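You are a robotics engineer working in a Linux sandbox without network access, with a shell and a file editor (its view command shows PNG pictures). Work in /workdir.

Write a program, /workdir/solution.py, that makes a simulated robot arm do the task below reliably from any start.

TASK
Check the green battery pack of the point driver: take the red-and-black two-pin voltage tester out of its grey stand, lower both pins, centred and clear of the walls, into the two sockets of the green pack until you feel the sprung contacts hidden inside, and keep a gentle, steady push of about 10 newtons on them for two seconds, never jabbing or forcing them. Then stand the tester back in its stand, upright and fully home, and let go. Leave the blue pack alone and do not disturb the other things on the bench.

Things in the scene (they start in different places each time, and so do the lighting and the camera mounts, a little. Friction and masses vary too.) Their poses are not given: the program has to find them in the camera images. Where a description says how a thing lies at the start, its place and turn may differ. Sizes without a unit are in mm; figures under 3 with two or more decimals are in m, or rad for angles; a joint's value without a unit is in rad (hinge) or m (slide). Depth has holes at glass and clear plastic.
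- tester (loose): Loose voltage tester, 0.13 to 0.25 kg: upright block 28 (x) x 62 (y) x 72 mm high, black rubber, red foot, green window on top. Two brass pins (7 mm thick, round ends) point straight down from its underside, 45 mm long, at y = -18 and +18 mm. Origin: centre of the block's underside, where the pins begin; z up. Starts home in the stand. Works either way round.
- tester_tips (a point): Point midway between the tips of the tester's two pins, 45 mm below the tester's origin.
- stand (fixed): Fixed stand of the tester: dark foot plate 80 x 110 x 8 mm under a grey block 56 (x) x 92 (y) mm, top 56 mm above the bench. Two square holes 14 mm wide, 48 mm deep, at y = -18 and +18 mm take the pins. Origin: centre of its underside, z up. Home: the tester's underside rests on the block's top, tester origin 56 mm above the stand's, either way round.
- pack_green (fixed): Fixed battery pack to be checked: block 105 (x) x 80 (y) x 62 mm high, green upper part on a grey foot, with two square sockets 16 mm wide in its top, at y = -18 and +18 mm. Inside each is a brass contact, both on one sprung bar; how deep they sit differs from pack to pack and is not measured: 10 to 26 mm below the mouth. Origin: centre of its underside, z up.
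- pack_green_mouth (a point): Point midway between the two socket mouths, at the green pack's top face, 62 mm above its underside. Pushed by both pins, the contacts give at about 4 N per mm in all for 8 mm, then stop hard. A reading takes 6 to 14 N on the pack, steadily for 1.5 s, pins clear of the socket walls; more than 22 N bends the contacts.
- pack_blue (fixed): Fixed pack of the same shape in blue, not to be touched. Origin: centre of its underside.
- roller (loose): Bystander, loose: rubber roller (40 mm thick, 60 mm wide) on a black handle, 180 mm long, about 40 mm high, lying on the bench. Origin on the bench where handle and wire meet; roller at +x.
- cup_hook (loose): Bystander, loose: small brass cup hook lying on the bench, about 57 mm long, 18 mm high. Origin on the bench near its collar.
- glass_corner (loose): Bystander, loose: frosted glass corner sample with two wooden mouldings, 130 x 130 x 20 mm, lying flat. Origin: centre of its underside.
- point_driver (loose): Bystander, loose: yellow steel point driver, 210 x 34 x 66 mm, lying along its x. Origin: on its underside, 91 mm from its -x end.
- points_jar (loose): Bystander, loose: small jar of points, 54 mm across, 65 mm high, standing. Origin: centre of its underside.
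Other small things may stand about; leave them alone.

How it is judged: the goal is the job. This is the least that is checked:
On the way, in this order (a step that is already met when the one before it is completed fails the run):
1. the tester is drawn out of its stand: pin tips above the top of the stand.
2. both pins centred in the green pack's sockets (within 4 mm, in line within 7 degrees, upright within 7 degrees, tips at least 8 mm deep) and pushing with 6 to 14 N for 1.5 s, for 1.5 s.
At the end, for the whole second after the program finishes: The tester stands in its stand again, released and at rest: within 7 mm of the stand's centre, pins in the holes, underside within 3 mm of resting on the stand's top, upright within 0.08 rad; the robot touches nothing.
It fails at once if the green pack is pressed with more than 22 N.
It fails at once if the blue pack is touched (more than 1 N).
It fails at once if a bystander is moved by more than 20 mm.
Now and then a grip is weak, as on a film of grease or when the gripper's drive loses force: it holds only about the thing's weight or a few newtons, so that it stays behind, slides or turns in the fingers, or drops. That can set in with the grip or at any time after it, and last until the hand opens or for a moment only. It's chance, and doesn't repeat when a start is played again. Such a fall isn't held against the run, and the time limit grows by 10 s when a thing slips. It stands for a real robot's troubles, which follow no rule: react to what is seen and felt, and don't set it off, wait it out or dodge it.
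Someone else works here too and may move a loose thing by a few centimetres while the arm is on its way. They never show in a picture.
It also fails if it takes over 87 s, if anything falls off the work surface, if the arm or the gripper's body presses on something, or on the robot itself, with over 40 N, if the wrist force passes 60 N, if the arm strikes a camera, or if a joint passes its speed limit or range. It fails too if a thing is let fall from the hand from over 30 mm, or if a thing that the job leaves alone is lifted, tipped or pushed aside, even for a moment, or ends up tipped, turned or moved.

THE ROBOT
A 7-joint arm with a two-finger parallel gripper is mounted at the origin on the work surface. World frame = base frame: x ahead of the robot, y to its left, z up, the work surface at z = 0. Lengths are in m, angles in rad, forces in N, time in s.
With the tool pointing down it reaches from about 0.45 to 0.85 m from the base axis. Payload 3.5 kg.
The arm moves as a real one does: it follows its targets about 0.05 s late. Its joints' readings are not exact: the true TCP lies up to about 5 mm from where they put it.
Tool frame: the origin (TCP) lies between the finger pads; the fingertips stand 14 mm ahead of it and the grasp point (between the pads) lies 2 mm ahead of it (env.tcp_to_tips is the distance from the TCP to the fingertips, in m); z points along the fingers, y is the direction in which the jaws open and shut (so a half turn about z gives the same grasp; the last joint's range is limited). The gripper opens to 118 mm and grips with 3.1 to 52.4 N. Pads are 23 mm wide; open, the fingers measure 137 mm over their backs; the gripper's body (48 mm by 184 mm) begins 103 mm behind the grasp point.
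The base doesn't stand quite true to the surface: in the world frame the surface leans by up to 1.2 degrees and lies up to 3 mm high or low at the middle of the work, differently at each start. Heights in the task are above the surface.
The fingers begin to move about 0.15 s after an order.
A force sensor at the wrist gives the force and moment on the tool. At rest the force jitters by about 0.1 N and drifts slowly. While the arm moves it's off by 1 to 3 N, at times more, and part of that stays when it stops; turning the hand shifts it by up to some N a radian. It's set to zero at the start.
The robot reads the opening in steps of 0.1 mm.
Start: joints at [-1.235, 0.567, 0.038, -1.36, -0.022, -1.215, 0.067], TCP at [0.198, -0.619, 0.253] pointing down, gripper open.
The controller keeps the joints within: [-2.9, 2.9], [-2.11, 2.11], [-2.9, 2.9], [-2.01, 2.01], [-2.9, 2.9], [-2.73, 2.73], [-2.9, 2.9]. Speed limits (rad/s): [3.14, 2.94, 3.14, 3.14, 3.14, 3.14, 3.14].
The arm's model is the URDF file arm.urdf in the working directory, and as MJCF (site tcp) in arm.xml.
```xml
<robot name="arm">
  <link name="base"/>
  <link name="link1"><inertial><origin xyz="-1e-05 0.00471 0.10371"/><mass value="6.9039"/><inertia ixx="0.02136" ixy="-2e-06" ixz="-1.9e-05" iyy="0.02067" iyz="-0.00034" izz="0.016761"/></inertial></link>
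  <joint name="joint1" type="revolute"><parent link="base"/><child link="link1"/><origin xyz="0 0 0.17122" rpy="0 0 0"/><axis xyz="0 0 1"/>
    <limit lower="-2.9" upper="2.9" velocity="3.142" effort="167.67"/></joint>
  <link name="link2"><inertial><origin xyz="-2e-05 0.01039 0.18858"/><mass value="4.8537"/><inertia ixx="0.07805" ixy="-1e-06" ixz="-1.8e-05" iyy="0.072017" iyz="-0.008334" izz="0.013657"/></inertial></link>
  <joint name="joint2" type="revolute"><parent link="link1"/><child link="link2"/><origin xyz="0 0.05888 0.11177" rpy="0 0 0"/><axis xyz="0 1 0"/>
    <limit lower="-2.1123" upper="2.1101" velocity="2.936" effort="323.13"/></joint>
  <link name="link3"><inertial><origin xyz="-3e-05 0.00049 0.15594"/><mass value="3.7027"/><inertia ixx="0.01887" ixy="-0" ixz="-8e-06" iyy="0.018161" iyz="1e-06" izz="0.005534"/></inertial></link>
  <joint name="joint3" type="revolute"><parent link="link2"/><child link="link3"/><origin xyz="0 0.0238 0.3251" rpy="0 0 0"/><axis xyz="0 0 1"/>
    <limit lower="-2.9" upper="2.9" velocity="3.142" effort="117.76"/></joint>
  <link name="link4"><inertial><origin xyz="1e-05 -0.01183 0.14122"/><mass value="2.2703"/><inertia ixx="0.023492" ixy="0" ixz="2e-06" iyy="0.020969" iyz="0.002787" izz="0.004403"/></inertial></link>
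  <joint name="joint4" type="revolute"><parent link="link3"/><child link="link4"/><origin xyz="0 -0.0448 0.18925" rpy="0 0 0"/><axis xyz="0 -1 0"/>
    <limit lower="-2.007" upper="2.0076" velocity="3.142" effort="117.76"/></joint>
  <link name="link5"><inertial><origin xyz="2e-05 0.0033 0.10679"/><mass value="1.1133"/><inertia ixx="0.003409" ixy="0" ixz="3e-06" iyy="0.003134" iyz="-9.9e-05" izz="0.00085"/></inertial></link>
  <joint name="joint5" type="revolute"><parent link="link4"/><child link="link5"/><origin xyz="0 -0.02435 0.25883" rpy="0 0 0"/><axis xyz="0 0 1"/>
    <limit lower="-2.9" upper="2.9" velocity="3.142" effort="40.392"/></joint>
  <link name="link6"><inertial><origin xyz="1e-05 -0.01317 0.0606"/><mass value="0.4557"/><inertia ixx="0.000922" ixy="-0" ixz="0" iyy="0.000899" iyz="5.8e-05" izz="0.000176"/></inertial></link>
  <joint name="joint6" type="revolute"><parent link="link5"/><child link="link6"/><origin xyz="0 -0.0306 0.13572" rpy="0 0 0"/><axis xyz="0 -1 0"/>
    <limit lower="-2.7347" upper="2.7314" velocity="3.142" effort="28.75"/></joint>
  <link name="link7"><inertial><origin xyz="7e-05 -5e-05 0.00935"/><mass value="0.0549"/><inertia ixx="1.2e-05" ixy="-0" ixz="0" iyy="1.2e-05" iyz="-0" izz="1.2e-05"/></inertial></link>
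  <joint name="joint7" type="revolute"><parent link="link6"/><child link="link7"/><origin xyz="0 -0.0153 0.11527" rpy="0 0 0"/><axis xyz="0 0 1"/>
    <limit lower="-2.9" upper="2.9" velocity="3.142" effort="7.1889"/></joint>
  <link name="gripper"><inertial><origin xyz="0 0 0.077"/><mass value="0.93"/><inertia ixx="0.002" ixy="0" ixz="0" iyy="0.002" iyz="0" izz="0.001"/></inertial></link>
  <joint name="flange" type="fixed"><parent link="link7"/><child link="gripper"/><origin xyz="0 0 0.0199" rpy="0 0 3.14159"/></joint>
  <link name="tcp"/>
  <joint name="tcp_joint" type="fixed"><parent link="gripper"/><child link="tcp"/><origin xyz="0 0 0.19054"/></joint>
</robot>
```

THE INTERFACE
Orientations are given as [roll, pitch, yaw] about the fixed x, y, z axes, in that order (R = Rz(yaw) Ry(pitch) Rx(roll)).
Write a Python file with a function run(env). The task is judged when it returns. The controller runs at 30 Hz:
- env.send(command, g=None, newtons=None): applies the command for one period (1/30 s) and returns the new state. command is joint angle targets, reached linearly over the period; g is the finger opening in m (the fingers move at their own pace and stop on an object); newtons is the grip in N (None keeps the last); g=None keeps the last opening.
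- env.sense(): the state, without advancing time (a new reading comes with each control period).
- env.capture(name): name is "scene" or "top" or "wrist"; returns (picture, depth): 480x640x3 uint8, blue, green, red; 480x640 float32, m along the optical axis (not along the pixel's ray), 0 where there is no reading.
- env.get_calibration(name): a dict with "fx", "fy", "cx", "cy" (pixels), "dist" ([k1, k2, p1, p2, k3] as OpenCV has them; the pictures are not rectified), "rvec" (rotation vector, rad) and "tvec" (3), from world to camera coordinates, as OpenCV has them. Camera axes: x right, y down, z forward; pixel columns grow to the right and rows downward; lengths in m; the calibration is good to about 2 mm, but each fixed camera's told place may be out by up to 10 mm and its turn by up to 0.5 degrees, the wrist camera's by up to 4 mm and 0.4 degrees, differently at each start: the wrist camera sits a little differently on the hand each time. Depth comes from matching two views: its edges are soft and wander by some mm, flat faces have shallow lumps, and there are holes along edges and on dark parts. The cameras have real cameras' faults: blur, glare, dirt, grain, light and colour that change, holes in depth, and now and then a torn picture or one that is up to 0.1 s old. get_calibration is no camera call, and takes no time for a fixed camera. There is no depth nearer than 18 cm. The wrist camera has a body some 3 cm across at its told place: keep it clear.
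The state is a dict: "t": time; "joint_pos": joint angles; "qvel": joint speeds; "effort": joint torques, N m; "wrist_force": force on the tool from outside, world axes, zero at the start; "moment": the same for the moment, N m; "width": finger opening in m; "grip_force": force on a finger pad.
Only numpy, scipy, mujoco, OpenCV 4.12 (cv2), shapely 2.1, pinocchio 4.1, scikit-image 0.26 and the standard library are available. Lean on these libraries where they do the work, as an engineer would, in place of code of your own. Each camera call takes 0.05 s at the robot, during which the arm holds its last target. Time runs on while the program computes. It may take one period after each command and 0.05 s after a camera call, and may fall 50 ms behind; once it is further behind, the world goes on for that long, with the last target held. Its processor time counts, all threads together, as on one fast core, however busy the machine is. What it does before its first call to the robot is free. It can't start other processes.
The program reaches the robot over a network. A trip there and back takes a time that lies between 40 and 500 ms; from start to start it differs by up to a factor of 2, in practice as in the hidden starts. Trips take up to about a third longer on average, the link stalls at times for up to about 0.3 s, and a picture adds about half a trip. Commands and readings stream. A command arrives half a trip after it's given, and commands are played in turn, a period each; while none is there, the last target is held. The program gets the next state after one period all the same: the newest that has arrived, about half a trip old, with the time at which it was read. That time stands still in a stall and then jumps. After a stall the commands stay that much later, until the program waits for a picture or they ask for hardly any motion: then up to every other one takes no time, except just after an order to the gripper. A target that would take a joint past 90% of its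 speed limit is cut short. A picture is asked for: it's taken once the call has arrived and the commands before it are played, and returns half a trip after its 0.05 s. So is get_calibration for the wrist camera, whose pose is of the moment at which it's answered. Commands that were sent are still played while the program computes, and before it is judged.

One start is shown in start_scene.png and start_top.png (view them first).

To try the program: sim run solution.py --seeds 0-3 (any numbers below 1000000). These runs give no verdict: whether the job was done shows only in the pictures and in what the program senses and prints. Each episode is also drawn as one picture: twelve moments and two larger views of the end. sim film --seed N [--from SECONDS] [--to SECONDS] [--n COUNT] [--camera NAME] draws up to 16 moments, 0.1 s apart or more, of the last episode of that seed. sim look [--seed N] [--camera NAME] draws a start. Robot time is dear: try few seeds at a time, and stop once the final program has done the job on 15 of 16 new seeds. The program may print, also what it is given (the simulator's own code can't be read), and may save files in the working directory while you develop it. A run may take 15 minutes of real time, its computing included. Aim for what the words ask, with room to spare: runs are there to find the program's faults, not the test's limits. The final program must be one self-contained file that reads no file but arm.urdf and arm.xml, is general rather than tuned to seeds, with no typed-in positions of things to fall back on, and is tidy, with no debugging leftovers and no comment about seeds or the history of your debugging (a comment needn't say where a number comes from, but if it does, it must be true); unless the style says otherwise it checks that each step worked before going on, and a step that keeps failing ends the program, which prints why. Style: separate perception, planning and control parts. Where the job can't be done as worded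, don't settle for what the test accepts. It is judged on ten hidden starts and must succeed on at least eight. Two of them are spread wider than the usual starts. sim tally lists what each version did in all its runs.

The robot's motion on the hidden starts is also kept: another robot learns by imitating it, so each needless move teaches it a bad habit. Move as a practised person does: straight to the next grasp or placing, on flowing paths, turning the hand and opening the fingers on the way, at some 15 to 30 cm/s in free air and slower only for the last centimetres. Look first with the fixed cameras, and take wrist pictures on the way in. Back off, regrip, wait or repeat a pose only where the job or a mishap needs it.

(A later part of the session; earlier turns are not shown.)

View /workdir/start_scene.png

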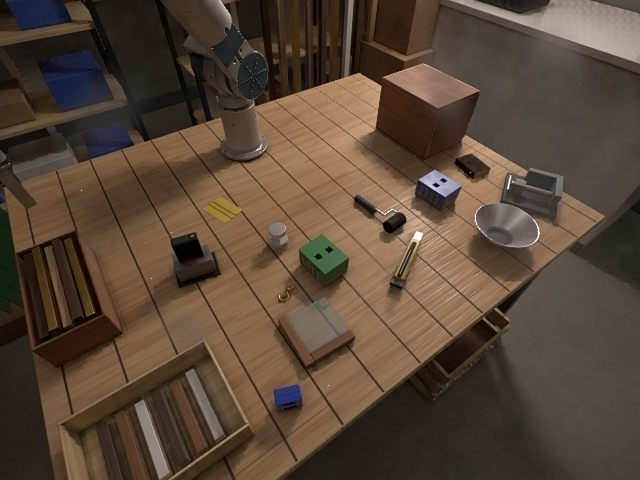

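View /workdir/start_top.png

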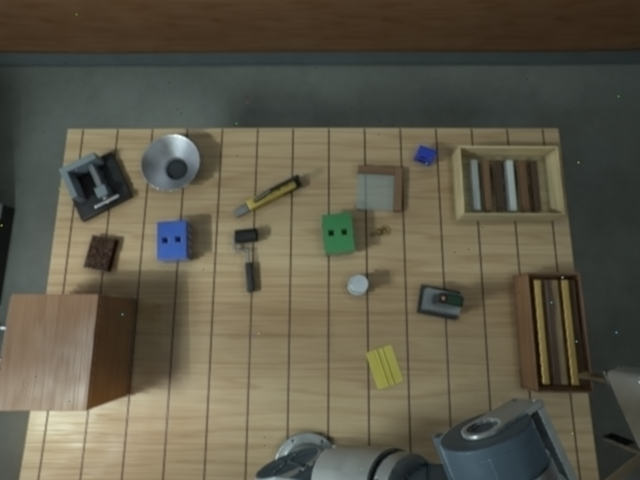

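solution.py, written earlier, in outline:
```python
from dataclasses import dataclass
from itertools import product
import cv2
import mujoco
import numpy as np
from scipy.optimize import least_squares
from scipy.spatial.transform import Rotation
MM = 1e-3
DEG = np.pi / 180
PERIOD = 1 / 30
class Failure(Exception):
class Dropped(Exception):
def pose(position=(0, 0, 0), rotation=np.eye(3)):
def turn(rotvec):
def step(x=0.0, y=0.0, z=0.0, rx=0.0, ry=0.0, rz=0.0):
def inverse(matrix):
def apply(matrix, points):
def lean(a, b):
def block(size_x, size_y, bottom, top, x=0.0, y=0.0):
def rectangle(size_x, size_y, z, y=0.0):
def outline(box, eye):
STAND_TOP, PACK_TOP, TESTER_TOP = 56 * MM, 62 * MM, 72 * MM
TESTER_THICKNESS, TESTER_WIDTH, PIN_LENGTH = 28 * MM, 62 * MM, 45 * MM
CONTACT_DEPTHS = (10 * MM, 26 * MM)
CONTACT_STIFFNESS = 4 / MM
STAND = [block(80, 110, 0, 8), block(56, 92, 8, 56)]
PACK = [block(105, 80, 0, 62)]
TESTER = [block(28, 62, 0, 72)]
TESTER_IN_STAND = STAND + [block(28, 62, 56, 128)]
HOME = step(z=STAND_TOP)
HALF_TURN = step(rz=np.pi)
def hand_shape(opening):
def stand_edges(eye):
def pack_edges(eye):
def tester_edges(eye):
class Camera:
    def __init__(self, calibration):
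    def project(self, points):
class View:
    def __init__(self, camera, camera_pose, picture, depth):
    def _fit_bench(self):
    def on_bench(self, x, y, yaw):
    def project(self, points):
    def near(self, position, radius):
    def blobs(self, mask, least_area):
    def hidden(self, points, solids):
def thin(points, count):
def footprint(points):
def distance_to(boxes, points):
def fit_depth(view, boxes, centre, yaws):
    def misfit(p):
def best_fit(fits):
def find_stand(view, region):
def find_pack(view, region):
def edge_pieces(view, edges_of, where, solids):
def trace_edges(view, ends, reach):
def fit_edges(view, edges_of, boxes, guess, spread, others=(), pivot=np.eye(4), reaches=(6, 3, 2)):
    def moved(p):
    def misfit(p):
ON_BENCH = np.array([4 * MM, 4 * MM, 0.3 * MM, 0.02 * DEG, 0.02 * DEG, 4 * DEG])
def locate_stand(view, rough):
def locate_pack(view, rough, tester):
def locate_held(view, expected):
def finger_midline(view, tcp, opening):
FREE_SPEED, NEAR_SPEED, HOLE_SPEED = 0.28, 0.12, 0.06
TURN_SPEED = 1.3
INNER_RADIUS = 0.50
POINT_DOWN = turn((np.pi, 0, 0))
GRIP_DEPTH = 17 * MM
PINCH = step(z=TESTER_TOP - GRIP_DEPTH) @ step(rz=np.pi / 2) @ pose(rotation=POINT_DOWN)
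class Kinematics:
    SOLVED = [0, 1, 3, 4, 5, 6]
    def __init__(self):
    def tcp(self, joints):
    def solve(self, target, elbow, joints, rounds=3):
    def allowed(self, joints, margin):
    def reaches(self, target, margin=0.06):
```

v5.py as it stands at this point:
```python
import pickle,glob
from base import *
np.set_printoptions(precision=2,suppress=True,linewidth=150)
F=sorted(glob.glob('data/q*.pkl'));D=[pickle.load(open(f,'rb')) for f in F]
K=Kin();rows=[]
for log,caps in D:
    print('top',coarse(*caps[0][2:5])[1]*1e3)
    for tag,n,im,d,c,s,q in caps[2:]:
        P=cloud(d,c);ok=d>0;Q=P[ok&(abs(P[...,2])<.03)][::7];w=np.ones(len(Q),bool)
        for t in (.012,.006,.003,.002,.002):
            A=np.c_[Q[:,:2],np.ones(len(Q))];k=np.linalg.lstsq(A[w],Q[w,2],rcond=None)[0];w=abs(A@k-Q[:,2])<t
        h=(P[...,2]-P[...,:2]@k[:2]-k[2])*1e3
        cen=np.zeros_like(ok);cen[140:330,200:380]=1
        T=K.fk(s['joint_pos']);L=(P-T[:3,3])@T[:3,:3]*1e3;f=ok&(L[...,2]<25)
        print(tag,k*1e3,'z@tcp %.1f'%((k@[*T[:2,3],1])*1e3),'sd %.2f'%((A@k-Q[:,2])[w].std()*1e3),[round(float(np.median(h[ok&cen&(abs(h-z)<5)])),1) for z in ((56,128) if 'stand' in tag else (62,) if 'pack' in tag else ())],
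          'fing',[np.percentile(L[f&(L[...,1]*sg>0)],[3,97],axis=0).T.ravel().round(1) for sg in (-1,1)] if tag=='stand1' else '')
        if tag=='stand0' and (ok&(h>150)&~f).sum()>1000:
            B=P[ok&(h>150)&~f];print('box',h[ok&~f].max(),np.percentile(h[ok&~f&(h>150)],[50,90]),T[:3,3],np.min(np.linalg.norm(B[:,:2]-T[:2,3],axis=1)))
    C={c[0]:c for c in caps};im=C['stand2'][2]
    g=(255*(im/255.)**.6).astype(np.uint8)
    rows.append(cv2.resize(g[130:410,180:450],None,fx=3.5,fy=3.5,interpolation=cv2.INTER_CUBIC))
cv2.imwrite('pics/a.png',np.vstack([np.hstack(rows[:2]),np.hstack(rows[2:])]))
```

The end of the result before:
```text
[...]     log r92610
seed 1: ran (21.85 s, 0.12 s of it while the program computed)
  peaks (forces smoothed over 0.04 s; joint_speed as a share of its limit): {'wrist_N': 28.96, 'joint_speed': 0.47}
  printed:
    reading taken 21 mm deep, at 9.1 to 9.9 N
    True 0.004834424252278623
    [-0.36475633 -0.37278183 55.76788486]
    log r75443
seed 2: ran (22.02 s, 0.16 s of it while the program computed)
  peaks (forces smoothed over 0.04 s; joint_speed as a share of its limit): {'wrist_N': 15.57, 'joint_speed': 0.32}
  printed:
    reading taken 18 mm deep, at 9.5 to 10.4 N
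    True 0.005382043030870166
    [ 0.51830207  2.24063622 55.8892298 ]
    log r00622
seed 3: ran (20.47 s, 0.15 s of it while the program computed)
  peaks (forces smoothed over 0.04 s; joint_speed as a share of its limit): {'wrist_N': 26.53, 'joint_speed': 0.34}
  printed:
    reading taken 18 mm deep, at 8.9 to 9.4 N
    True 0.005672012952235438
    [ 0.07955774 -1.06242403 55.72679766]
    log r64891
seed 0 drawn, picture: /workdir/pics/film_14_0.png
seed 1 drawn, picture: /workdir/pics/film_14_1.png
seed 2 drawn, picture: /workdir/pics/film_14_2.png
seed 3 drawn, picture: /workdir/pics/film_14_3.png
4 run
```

```bash
cd /workdir; cat > plot.py <<'E'
import pickle,sys
from solution import *
K=Kinematics()
def panel(t,Y,title,lo,hi,marks,W=1800,H=190):
    im=np.full((H,W,3),255,np.uint8);X=((t-t[0])/(t[-1]-t[0])*(W-1)).astype(int)
    f=lambda y:np.clip((hi-y)/(hi-lo)*(H-1),-5,H+5).astype(int)
    for v in np.linspace(lo,hi,9): cv2.line(im,(0,int(f(v))),(W,int(f(v))),(225,)*3);cv2.putText(im,'%g'%v,(0,int(f(v))),0,.35,(0,0,0))
    for i,m in marks: cv2.line(im,(X[i],0),(X[i],H),(170,)*3)
    for y,c in zip(np.array(Y).T,[(0,0,220),(0,160,0),(220,0,0),(0,0,0)]): cv2.polylines(im,[np.c_[X,f(y)].astype(np.int32)],False,c,1,cv2.LINE_AA)
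    cv2.putText(im,title,(40,14),0,.5,(0,0,0));return im,X
out=[]
for n in sys.argv[1:]:
    D=pickle.load(open(f'data/{n}.pkl','rb'));L=D['log'];t=np.array([l[3]['t'] for l in L])
    C=np.array([K.tcp(l[1])[:3,3] for l in L]);M=np.array([K.tcp(l[3]['joint_pos'])[:3,3] for l in L])
    marks=[(i,L[i][0]) for i in range(1,len(L)) if L[i][0]!=L[i-1][0]]
    # cross-track error
    E=[]
    from scipy.interpolate import interp1d
    for i in range(len(L)):
        a=max(0,i-20);seg=interp1d(np.arange(a,i+2),C[np.minimum(np.arange(a,i+2),len(L)-1)],axis=0)(np.linspace(a,i+1,800));d=M[i]-seg;E.append(d[np.argmin(np.linalg.norm(d,axis=1))])
    a,X=panel(t,[l[3]['wrist_force'] for l in L],n+' force',-16,16,marks)
    for k,(i,m) in enumerate(marks): cv2.putText(a,'%.1f '%t[i]+m.split('/')[-1],(X[i],130+k%5*12),0,.35,(0,0,0))
    out+=[a,panel(t,np.c_[np.array(E)*1e3],'cross-track mm',-4,4,marks)[0],panel(t,np.c_[M[:,2]*1e3,[l[3]['width']*1e3 for l in L],[l[3]['grip_force'] for l in L],np.r_[0,np.linalg.norm(np.diff(C,axis=0),axis=1)*30e3]],'z,width,grip,speed',0,320,marks)[0]]
cv2.imwrite('pics/a.png',np.vstack(out))
E
cat > over.py <<'E'
import pickle,sys
from solution import *
K=Kinematics()
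def draw(im,v,edges,T,boxes,others=(),col=(0,255,255)):
    for p in edge_pieces(v,edges,T,[(T,boxes,-2.5*MM),*v.hand,*others]):
        a=(((v.project(apply(T,p))-(190,110))+.5)*1.8-.5)*16;cv2.line(im,tuple(a[0].astype(int)),tuple(a[1].astype(int)),col,1,cv2.LINE_AA,4)
def view(D,c):
    T=K.tcp(c['s']['joint_pos']);v=View(Camera(D['cal']['wrist']),T@c['mount'],c['im'],c['d']);v.hand=[(T,hand_shape(c['s']['width']),0.)];return v,T
if __name__=='__main__':
  rows=[]
  for n in sys.argv[1:]:
    D=pickle.load(open(f'data/{n}.pkl','rb'));r=[]
    for c in [c for c in D['caps'] if c['name']=='wrist']:
        v,T=view(D,c);im=cv2.resize((255*(c['im'][110:450,190:450]/255.)**.7).astype(np.uint8),None,fx=1.8,fy=1.8,interpolation=cv2.INTER_CUBIC)
        if c['s']['width']<.035:
            e=T@c['in_hand'];t,sh=fit_edges(v, tester_edges, TESTER, e, np.array([2*MM,3*MM,3*MM,3*DEG,.2*DEG,.2*DEG]), pivot=step(z=50*MM),reaches=(8,4,2))
            d=inverse(e)@t;print(n,c['tag'],'share %.2f'%sh,'tips',(apply(d,(0,0,-.045))/MM+(0,0,45)).round(2),'rot',(cv2.Rodrigues(d[:3,:3])[0].ravel()/DEG).round(2),'in tool',(apply(inverse(T)@t,(0,0,-.045))/MM).round(2))
            draw(im,v,tester_edges,t,TESTER)
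            if 'measure' in c['tag']: draw(im,v,pack_edges,D['pack'],PACK,[(t,TESTER,2*MM)],(255,0,255))
        else:
            s,t=locate_stand(v,c['stand']);draw(im,v,tester_edges,t,TESTER);draw(im,v,stand_edges,s,STAND,[(t,TESTER,2*MM)],(255,0,255))
        r.append(im)
    rows.append(np.hstack((r+[r[0]*0]*4)[:4]))
  cv2.imwrite('pics/b.png',np.vstack(rows))
E
python plot.py r92610 r75443 r64891; python over.py r92610 r75443 r00622; python over.py r64891 r92610 r75443 | head -2
```

View /workdir/pics/a.png

View /workdir/pics/b.png

```text
r92610 measure/observe/look share 0.82 tips [ 0.26  1.7  -4.43] rot [ 0.35 -0.03  0.01] in tool [ -1.62  -0.39 104.22]
r92610 put_back/observe/look share 0.81 tips [-0.32  0.17  0.89] rot [0.45 0.1  0.06] in tool [-1.7900e+00 -7.0000e-02  1.0333e+02]
r75443 measure/observe/look share 0.82 tips [ 0.28  0.43 -1.39] rot [-0.14  0.22  0.06] in tool [ -0.51  -0.32 101.17]
r75443 put_back/observe/look share 0.89 tips [-0.2   0.11  0.89] rot [0.29 0.12 0.05] in tool [ -0.62  -0.13 100.28]
r00622 measure/observe/look share 0.92 tips [ 0.22 -0.76 -1.42] rot [-1.47 -0.02 -0.12] in tool [ 1.0500e+00 -6.0000e-02  1.0116e+02]
r00622 put_back/observe/look share 0.79 tips [0.16 3.29 0.26] rot [ 1.84 -0.07 -0.1 ] in tool [ -2.25  -0.22 100.98]
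r64891 measure/observe/look share 0.80 tips [ 0.    1.13 -1.6 ] rot [0.05 0.03 0.06] in tool [-1.1200e+00  1.0000e-02  1.0148e+02]
r64891 put_back/observe/look share 0.74 tips [-0.09 -0.11  0.21] rot [-0.04  0.02  0.14] in tool [-1.0100e+00  1.0000e-01  1.0128e+02]
```

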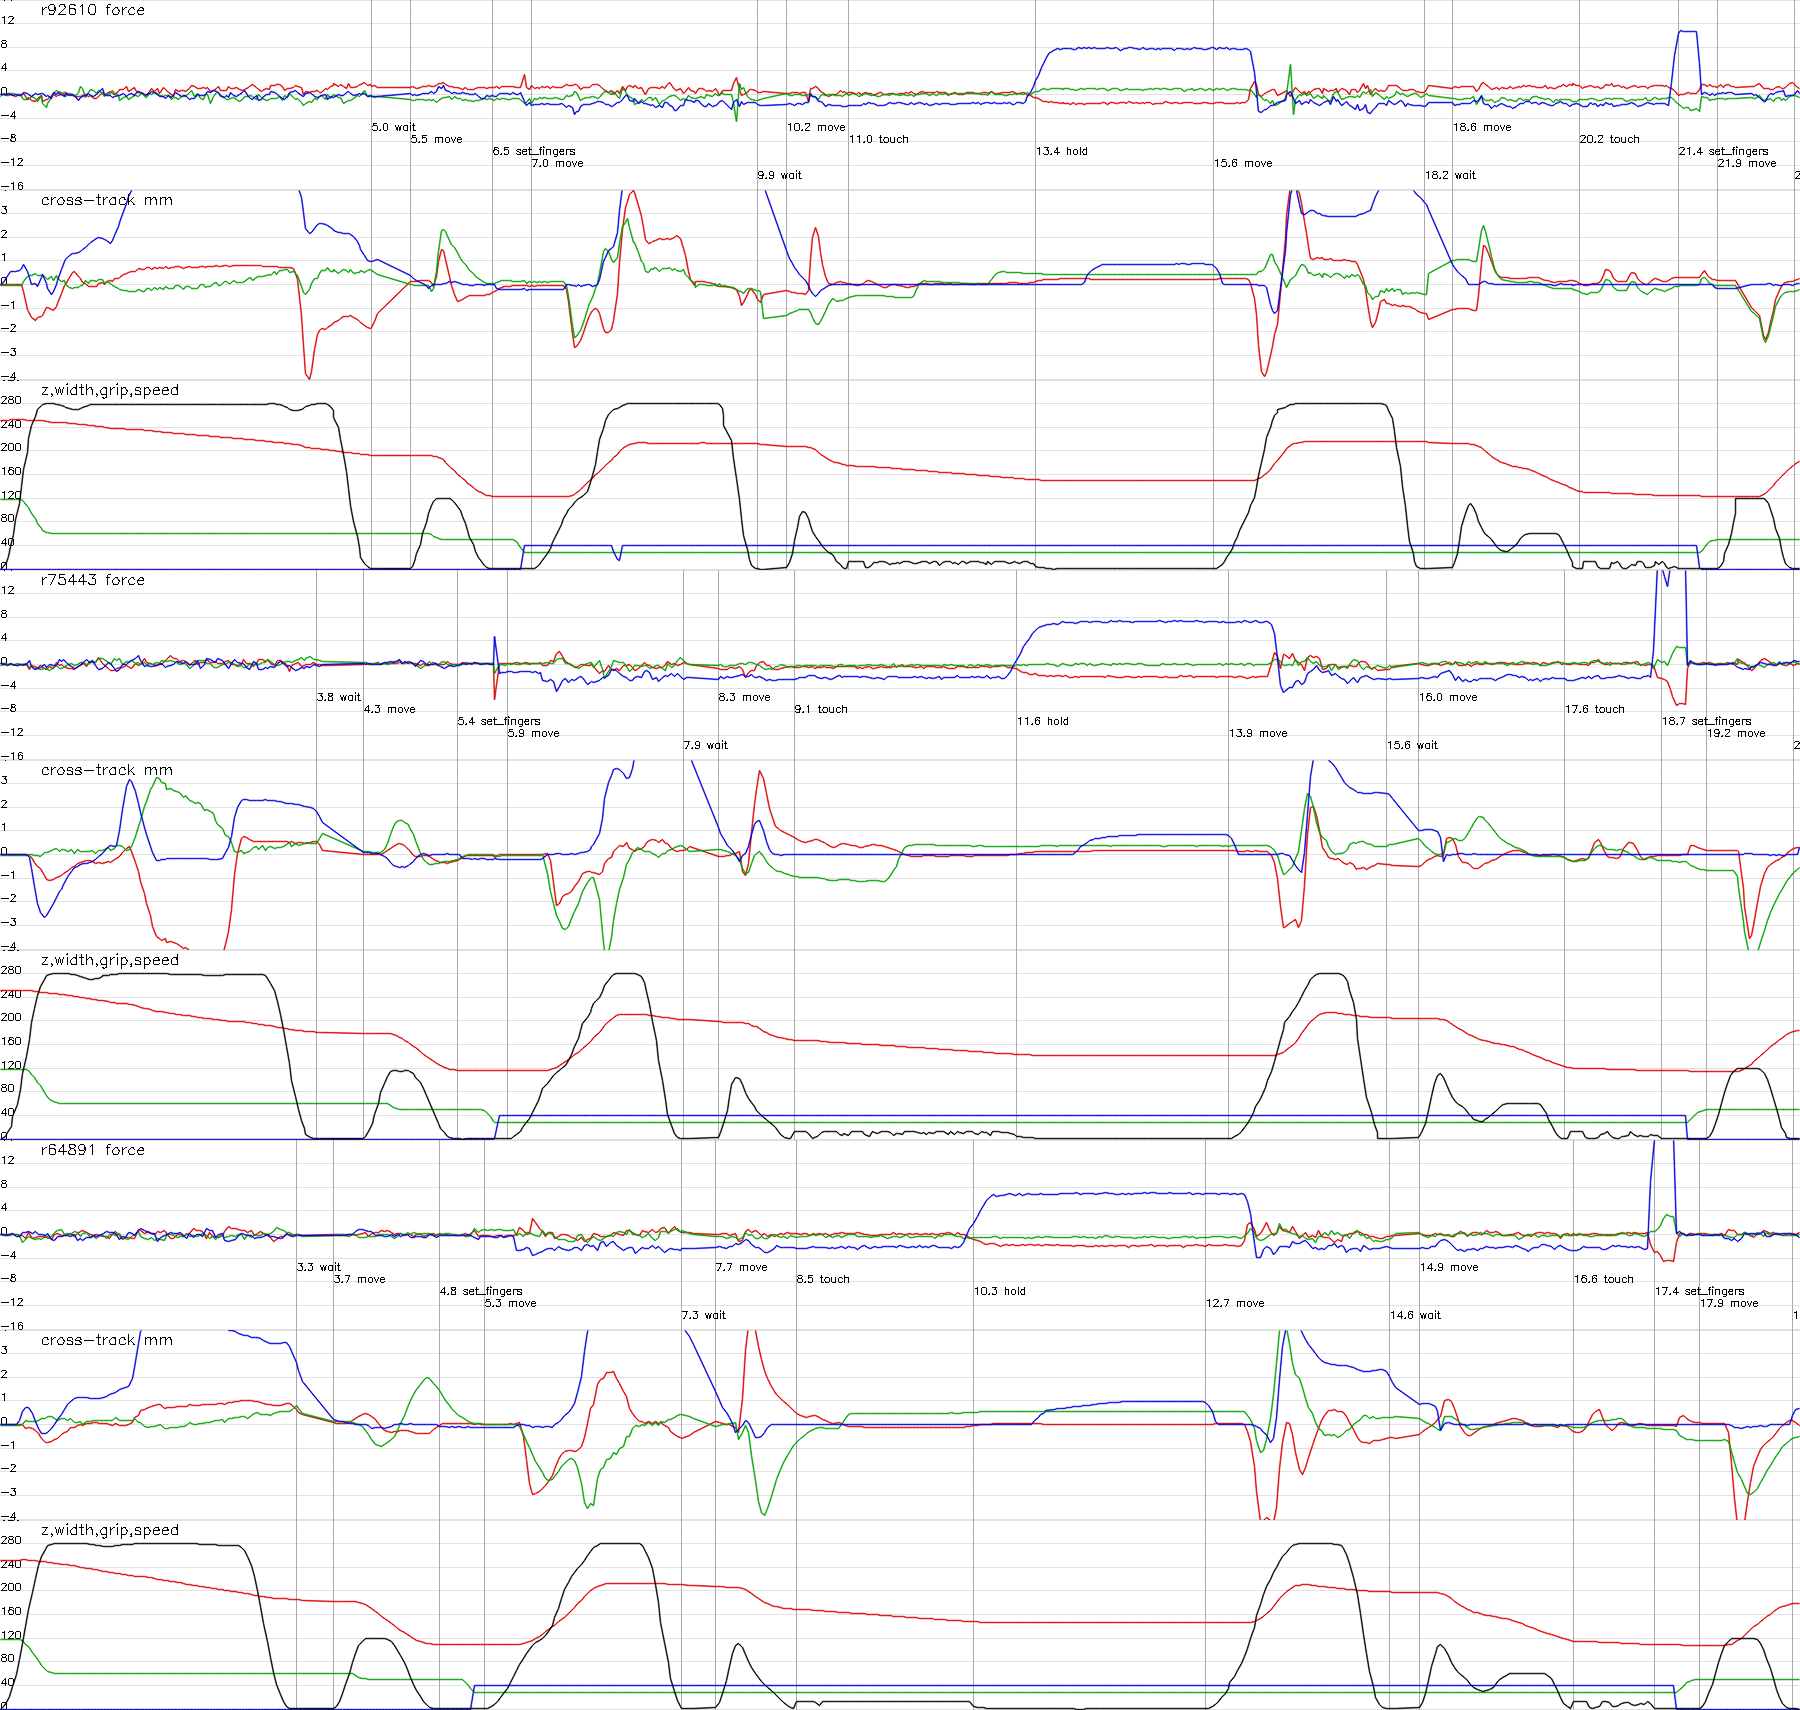

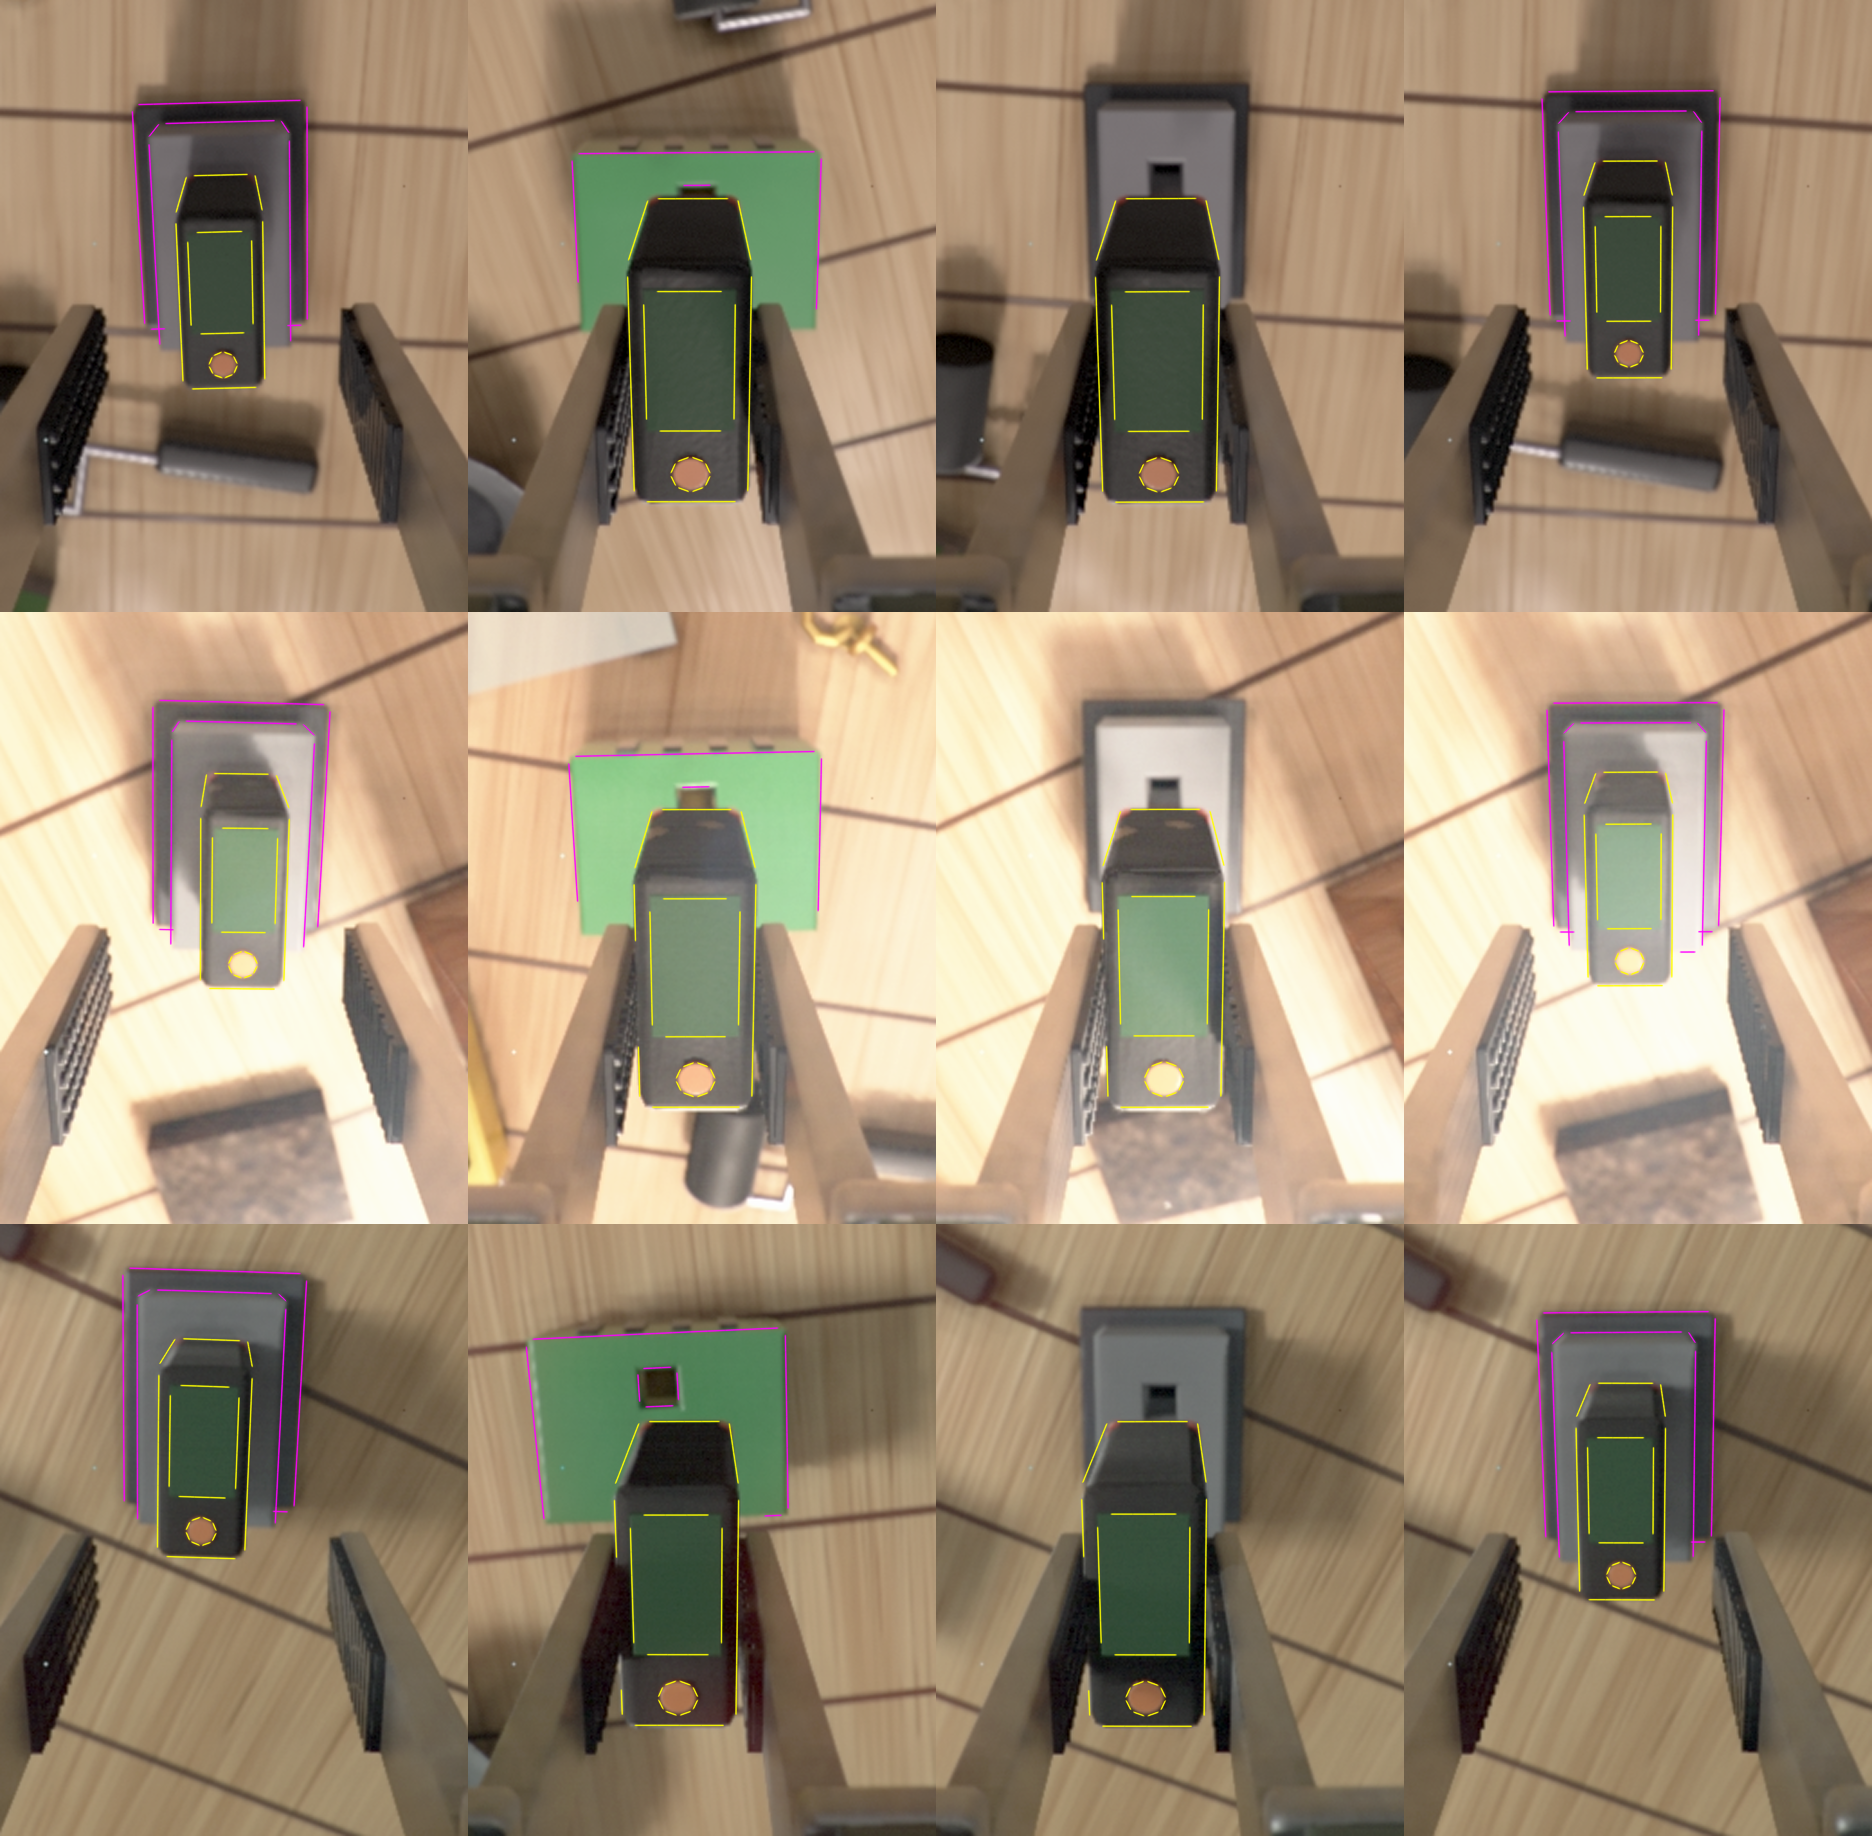

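```bash
cd /workdir; cat > j.py <<'E'
import pickle,sys
from solution import *
from plot import panel
import plot
out=[]
for n in ['r64891','r92610']:
    D=pickle.load(open(f'data/{n}.pkl','rb'));L=D['log'];t=np.array([l[3]['t'] for l in L]);C=np.array([l[1] for l in L]);M=np.array([l[3]['joint_pos'] for l in L])
    i0=[i for i,l in enumerate(L) if l[0]=='measure/carry/move'];i=np.arange(i0[0],i0[-1]+4)
    tc=np.polyval([1/30,np.median(t[i]-i/30)],i)
    best=min(np.arange(0,.4,.003),key=lambda d:np.abs(np.interp(t[i]-d,tc,C[i,0])-M[i,0]).mean());print(n,best,[min(np.arange(0,.4,.003),key=lambda d:np.abs(np.interp(t[i]-d,tc,C[i,j])-M[i,j]).mean()) for j in range(7)])
    Cd=np.array([np.interp(t[i]-best,tc,C[i,j]) for j in range(7)]).T;V=np.gradient(Cd,axis=0)*30
    for j in (0,1,3,5,6): out.append(panel(t[i],np.c_[(M[i,j]-Cd[:,j])*1e3,V[:,j]*20],f'{n} j{j+1} err mrad, vel*20',-16,16,[],900,190)[0])
cv2.imwrite('pics/a.png',np.hstack([np.vstack(out[:5]),np.vstack(out[5:])]))
E
sed -i 's/^for n in sys.argv\[1:\]:/for n in (sys.argv[1:] if __name__=="__main__" else []):/; s/^cv2.imwrite(.pics\/a.png.,np.vstack(out))/if out: cv2.imwrite("pics\/a.png",np.vstack(out))/' plot.py; python j.py
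```

View /workdir/pics/a.png

```text
r64891 0.18 [np.float64(0.18), np.float64(0.183), np.float64(0.162), np.float64(0.15), np.float64(0.147), np.float64(0.14400000000000002), np.float64(0.14400000000000002)]
r92610 0.201 [np.float64(0.201), np.float64(0.20400000000000001), np.float64(0.0), np.float64(0.24), np.float64(0.399), np.float64(0.198), np.float64(0.195)]
```

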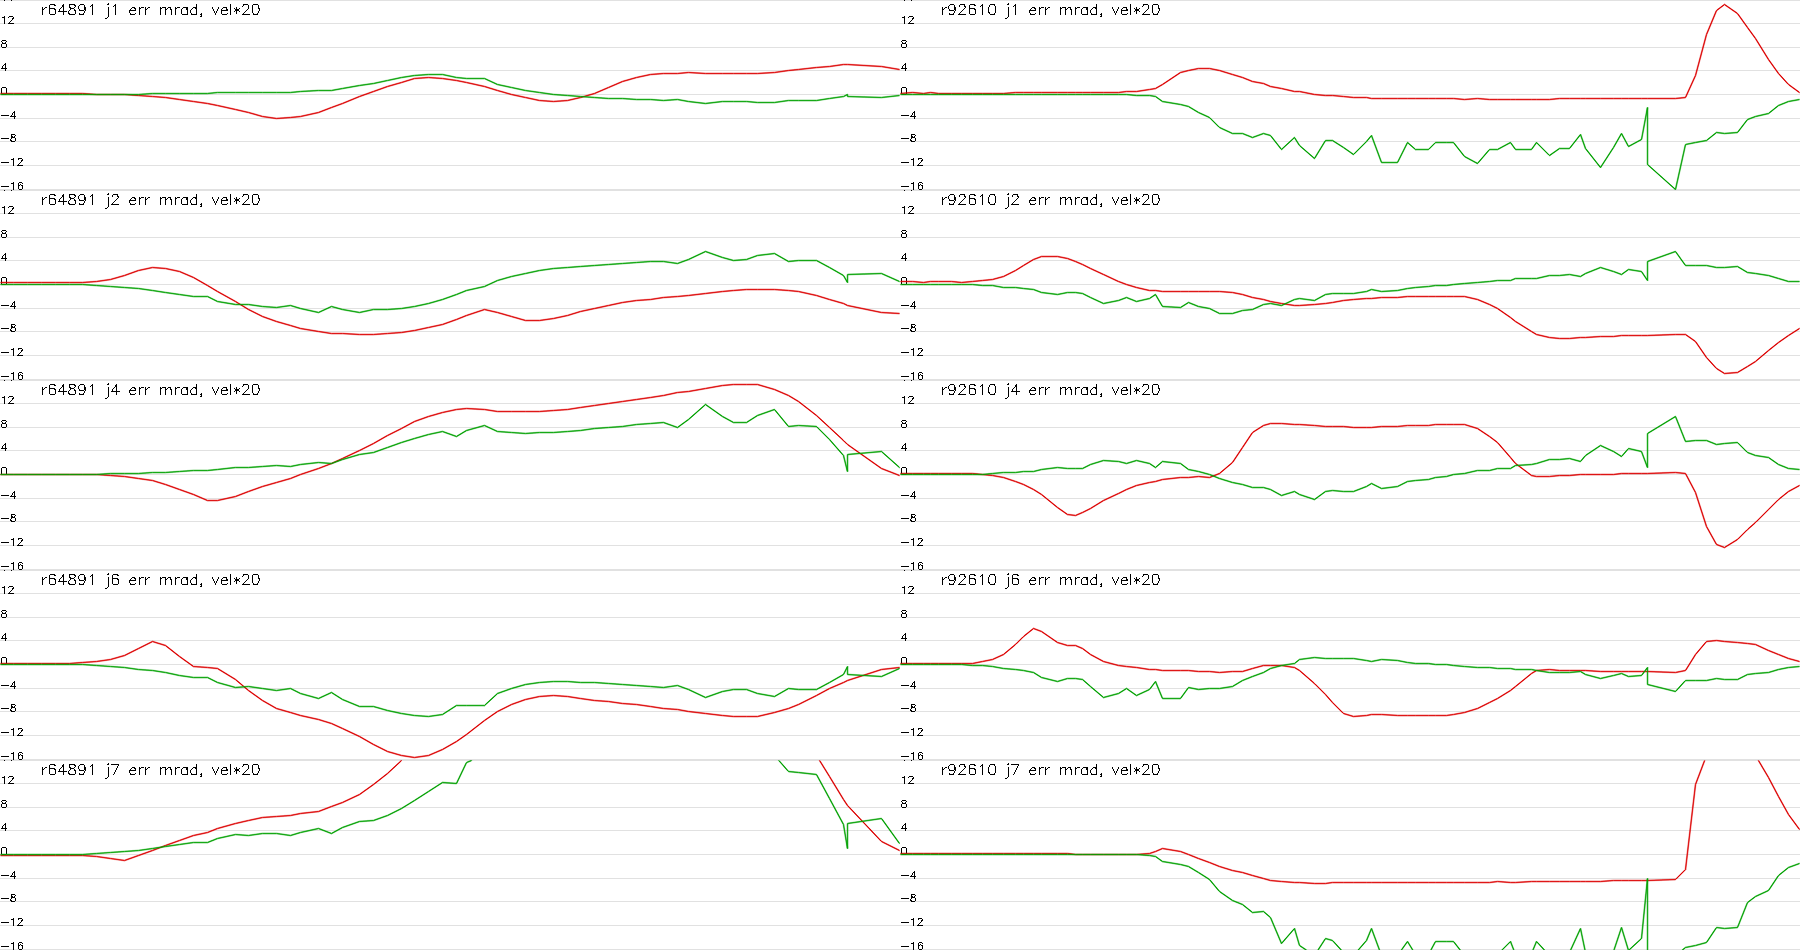

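```bash
cd /workdir; cat > pr3.py <<'E'
def run(env):
    import pickle
    K=Kinematics();r=Robot(env,K);L=[]
    send=r.send
    def s(p): send(p);L.append((tag,r.joints.copy(),r.state))
    r.send=s;tag='go'
    T=pose((0.55,-0.2,0.2),turn((0,0,-1.5))@POINT_DOWN)
    r.move([(T,.28)],0.);r.wait(1)
    for v in (.01,.02,.04,.08,.16):
        tag='up%g'%v;r.move([(raised(T,min(v*1.5,.08)),v)],rounding=.3);r.wait(1.2)
        tag='dn%g'%v;r.move([(T,v)],rounding=.3);r.wait(1.2)
    for v in (.1,.28):
        tag='y';r.move([(step(y=.3)@T,v)]);r.wait(1.2);r.move([(T,v)]);r.wait(1.2)
    pickle.dump(dict(log=[(a,b,0,c) for a,b,c in L]),open('/workdir/data/fr.pkl','wb'))
E
cat solution.py pr3.py > p3.py; sim run p3.py --seeds 3; cat > j.py <<'E'
import pickle,sys
from solution import *
from plot import panel
L=pickle.load(open('data/fr.pkl','rb'))['log'][60:];K=Kinematics()
t=np.array([l[3]['t'] for l in L]);C=np.array([l[1] for l in L]);M=np.array([l[3]['joint_pos'] for l in L]);i=np.arange(len(L))
tc=i/30+np.median(t-i/30);Cd=np.array([np.interp(t-.145,tc,C[:,j]) for j in range(7)]).T;V=np.gradient(C,axis=0)*30
marks=[(i,L[i][0]) for i in range(1,len(L)) if L[i][0]!=L[i-1][0]]
out=[panel(t,np.c_[(M[:,j]-Cd[:,j])*1e3,V[:,j]*40],f'j{j+1} err mrad, vel*40',-12,12,marks)[0] for j in (0,1,3,5)]
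out.append(panel(t,np.array([(K.tcp(a)-K.tcp(b))[:3,3]*1e3 for a,b in zip(M,Cd)]),'xyz',-6,6,marks)[0])
cv2.imwrite('pics/a.png',np.vstack(out))
E
python j.py
```

View /workdir/pics/a.png

```text
seed 3: ran (46.06 s)
  peaks (forces smoothed over 0.04 s; joint_speed as a share of its limit): {'wrist_N': 1.49, 'joint_speed': 0.2}
seed 3 drawn, picture: /workdir/pics/film_15_3.png
1 run
```

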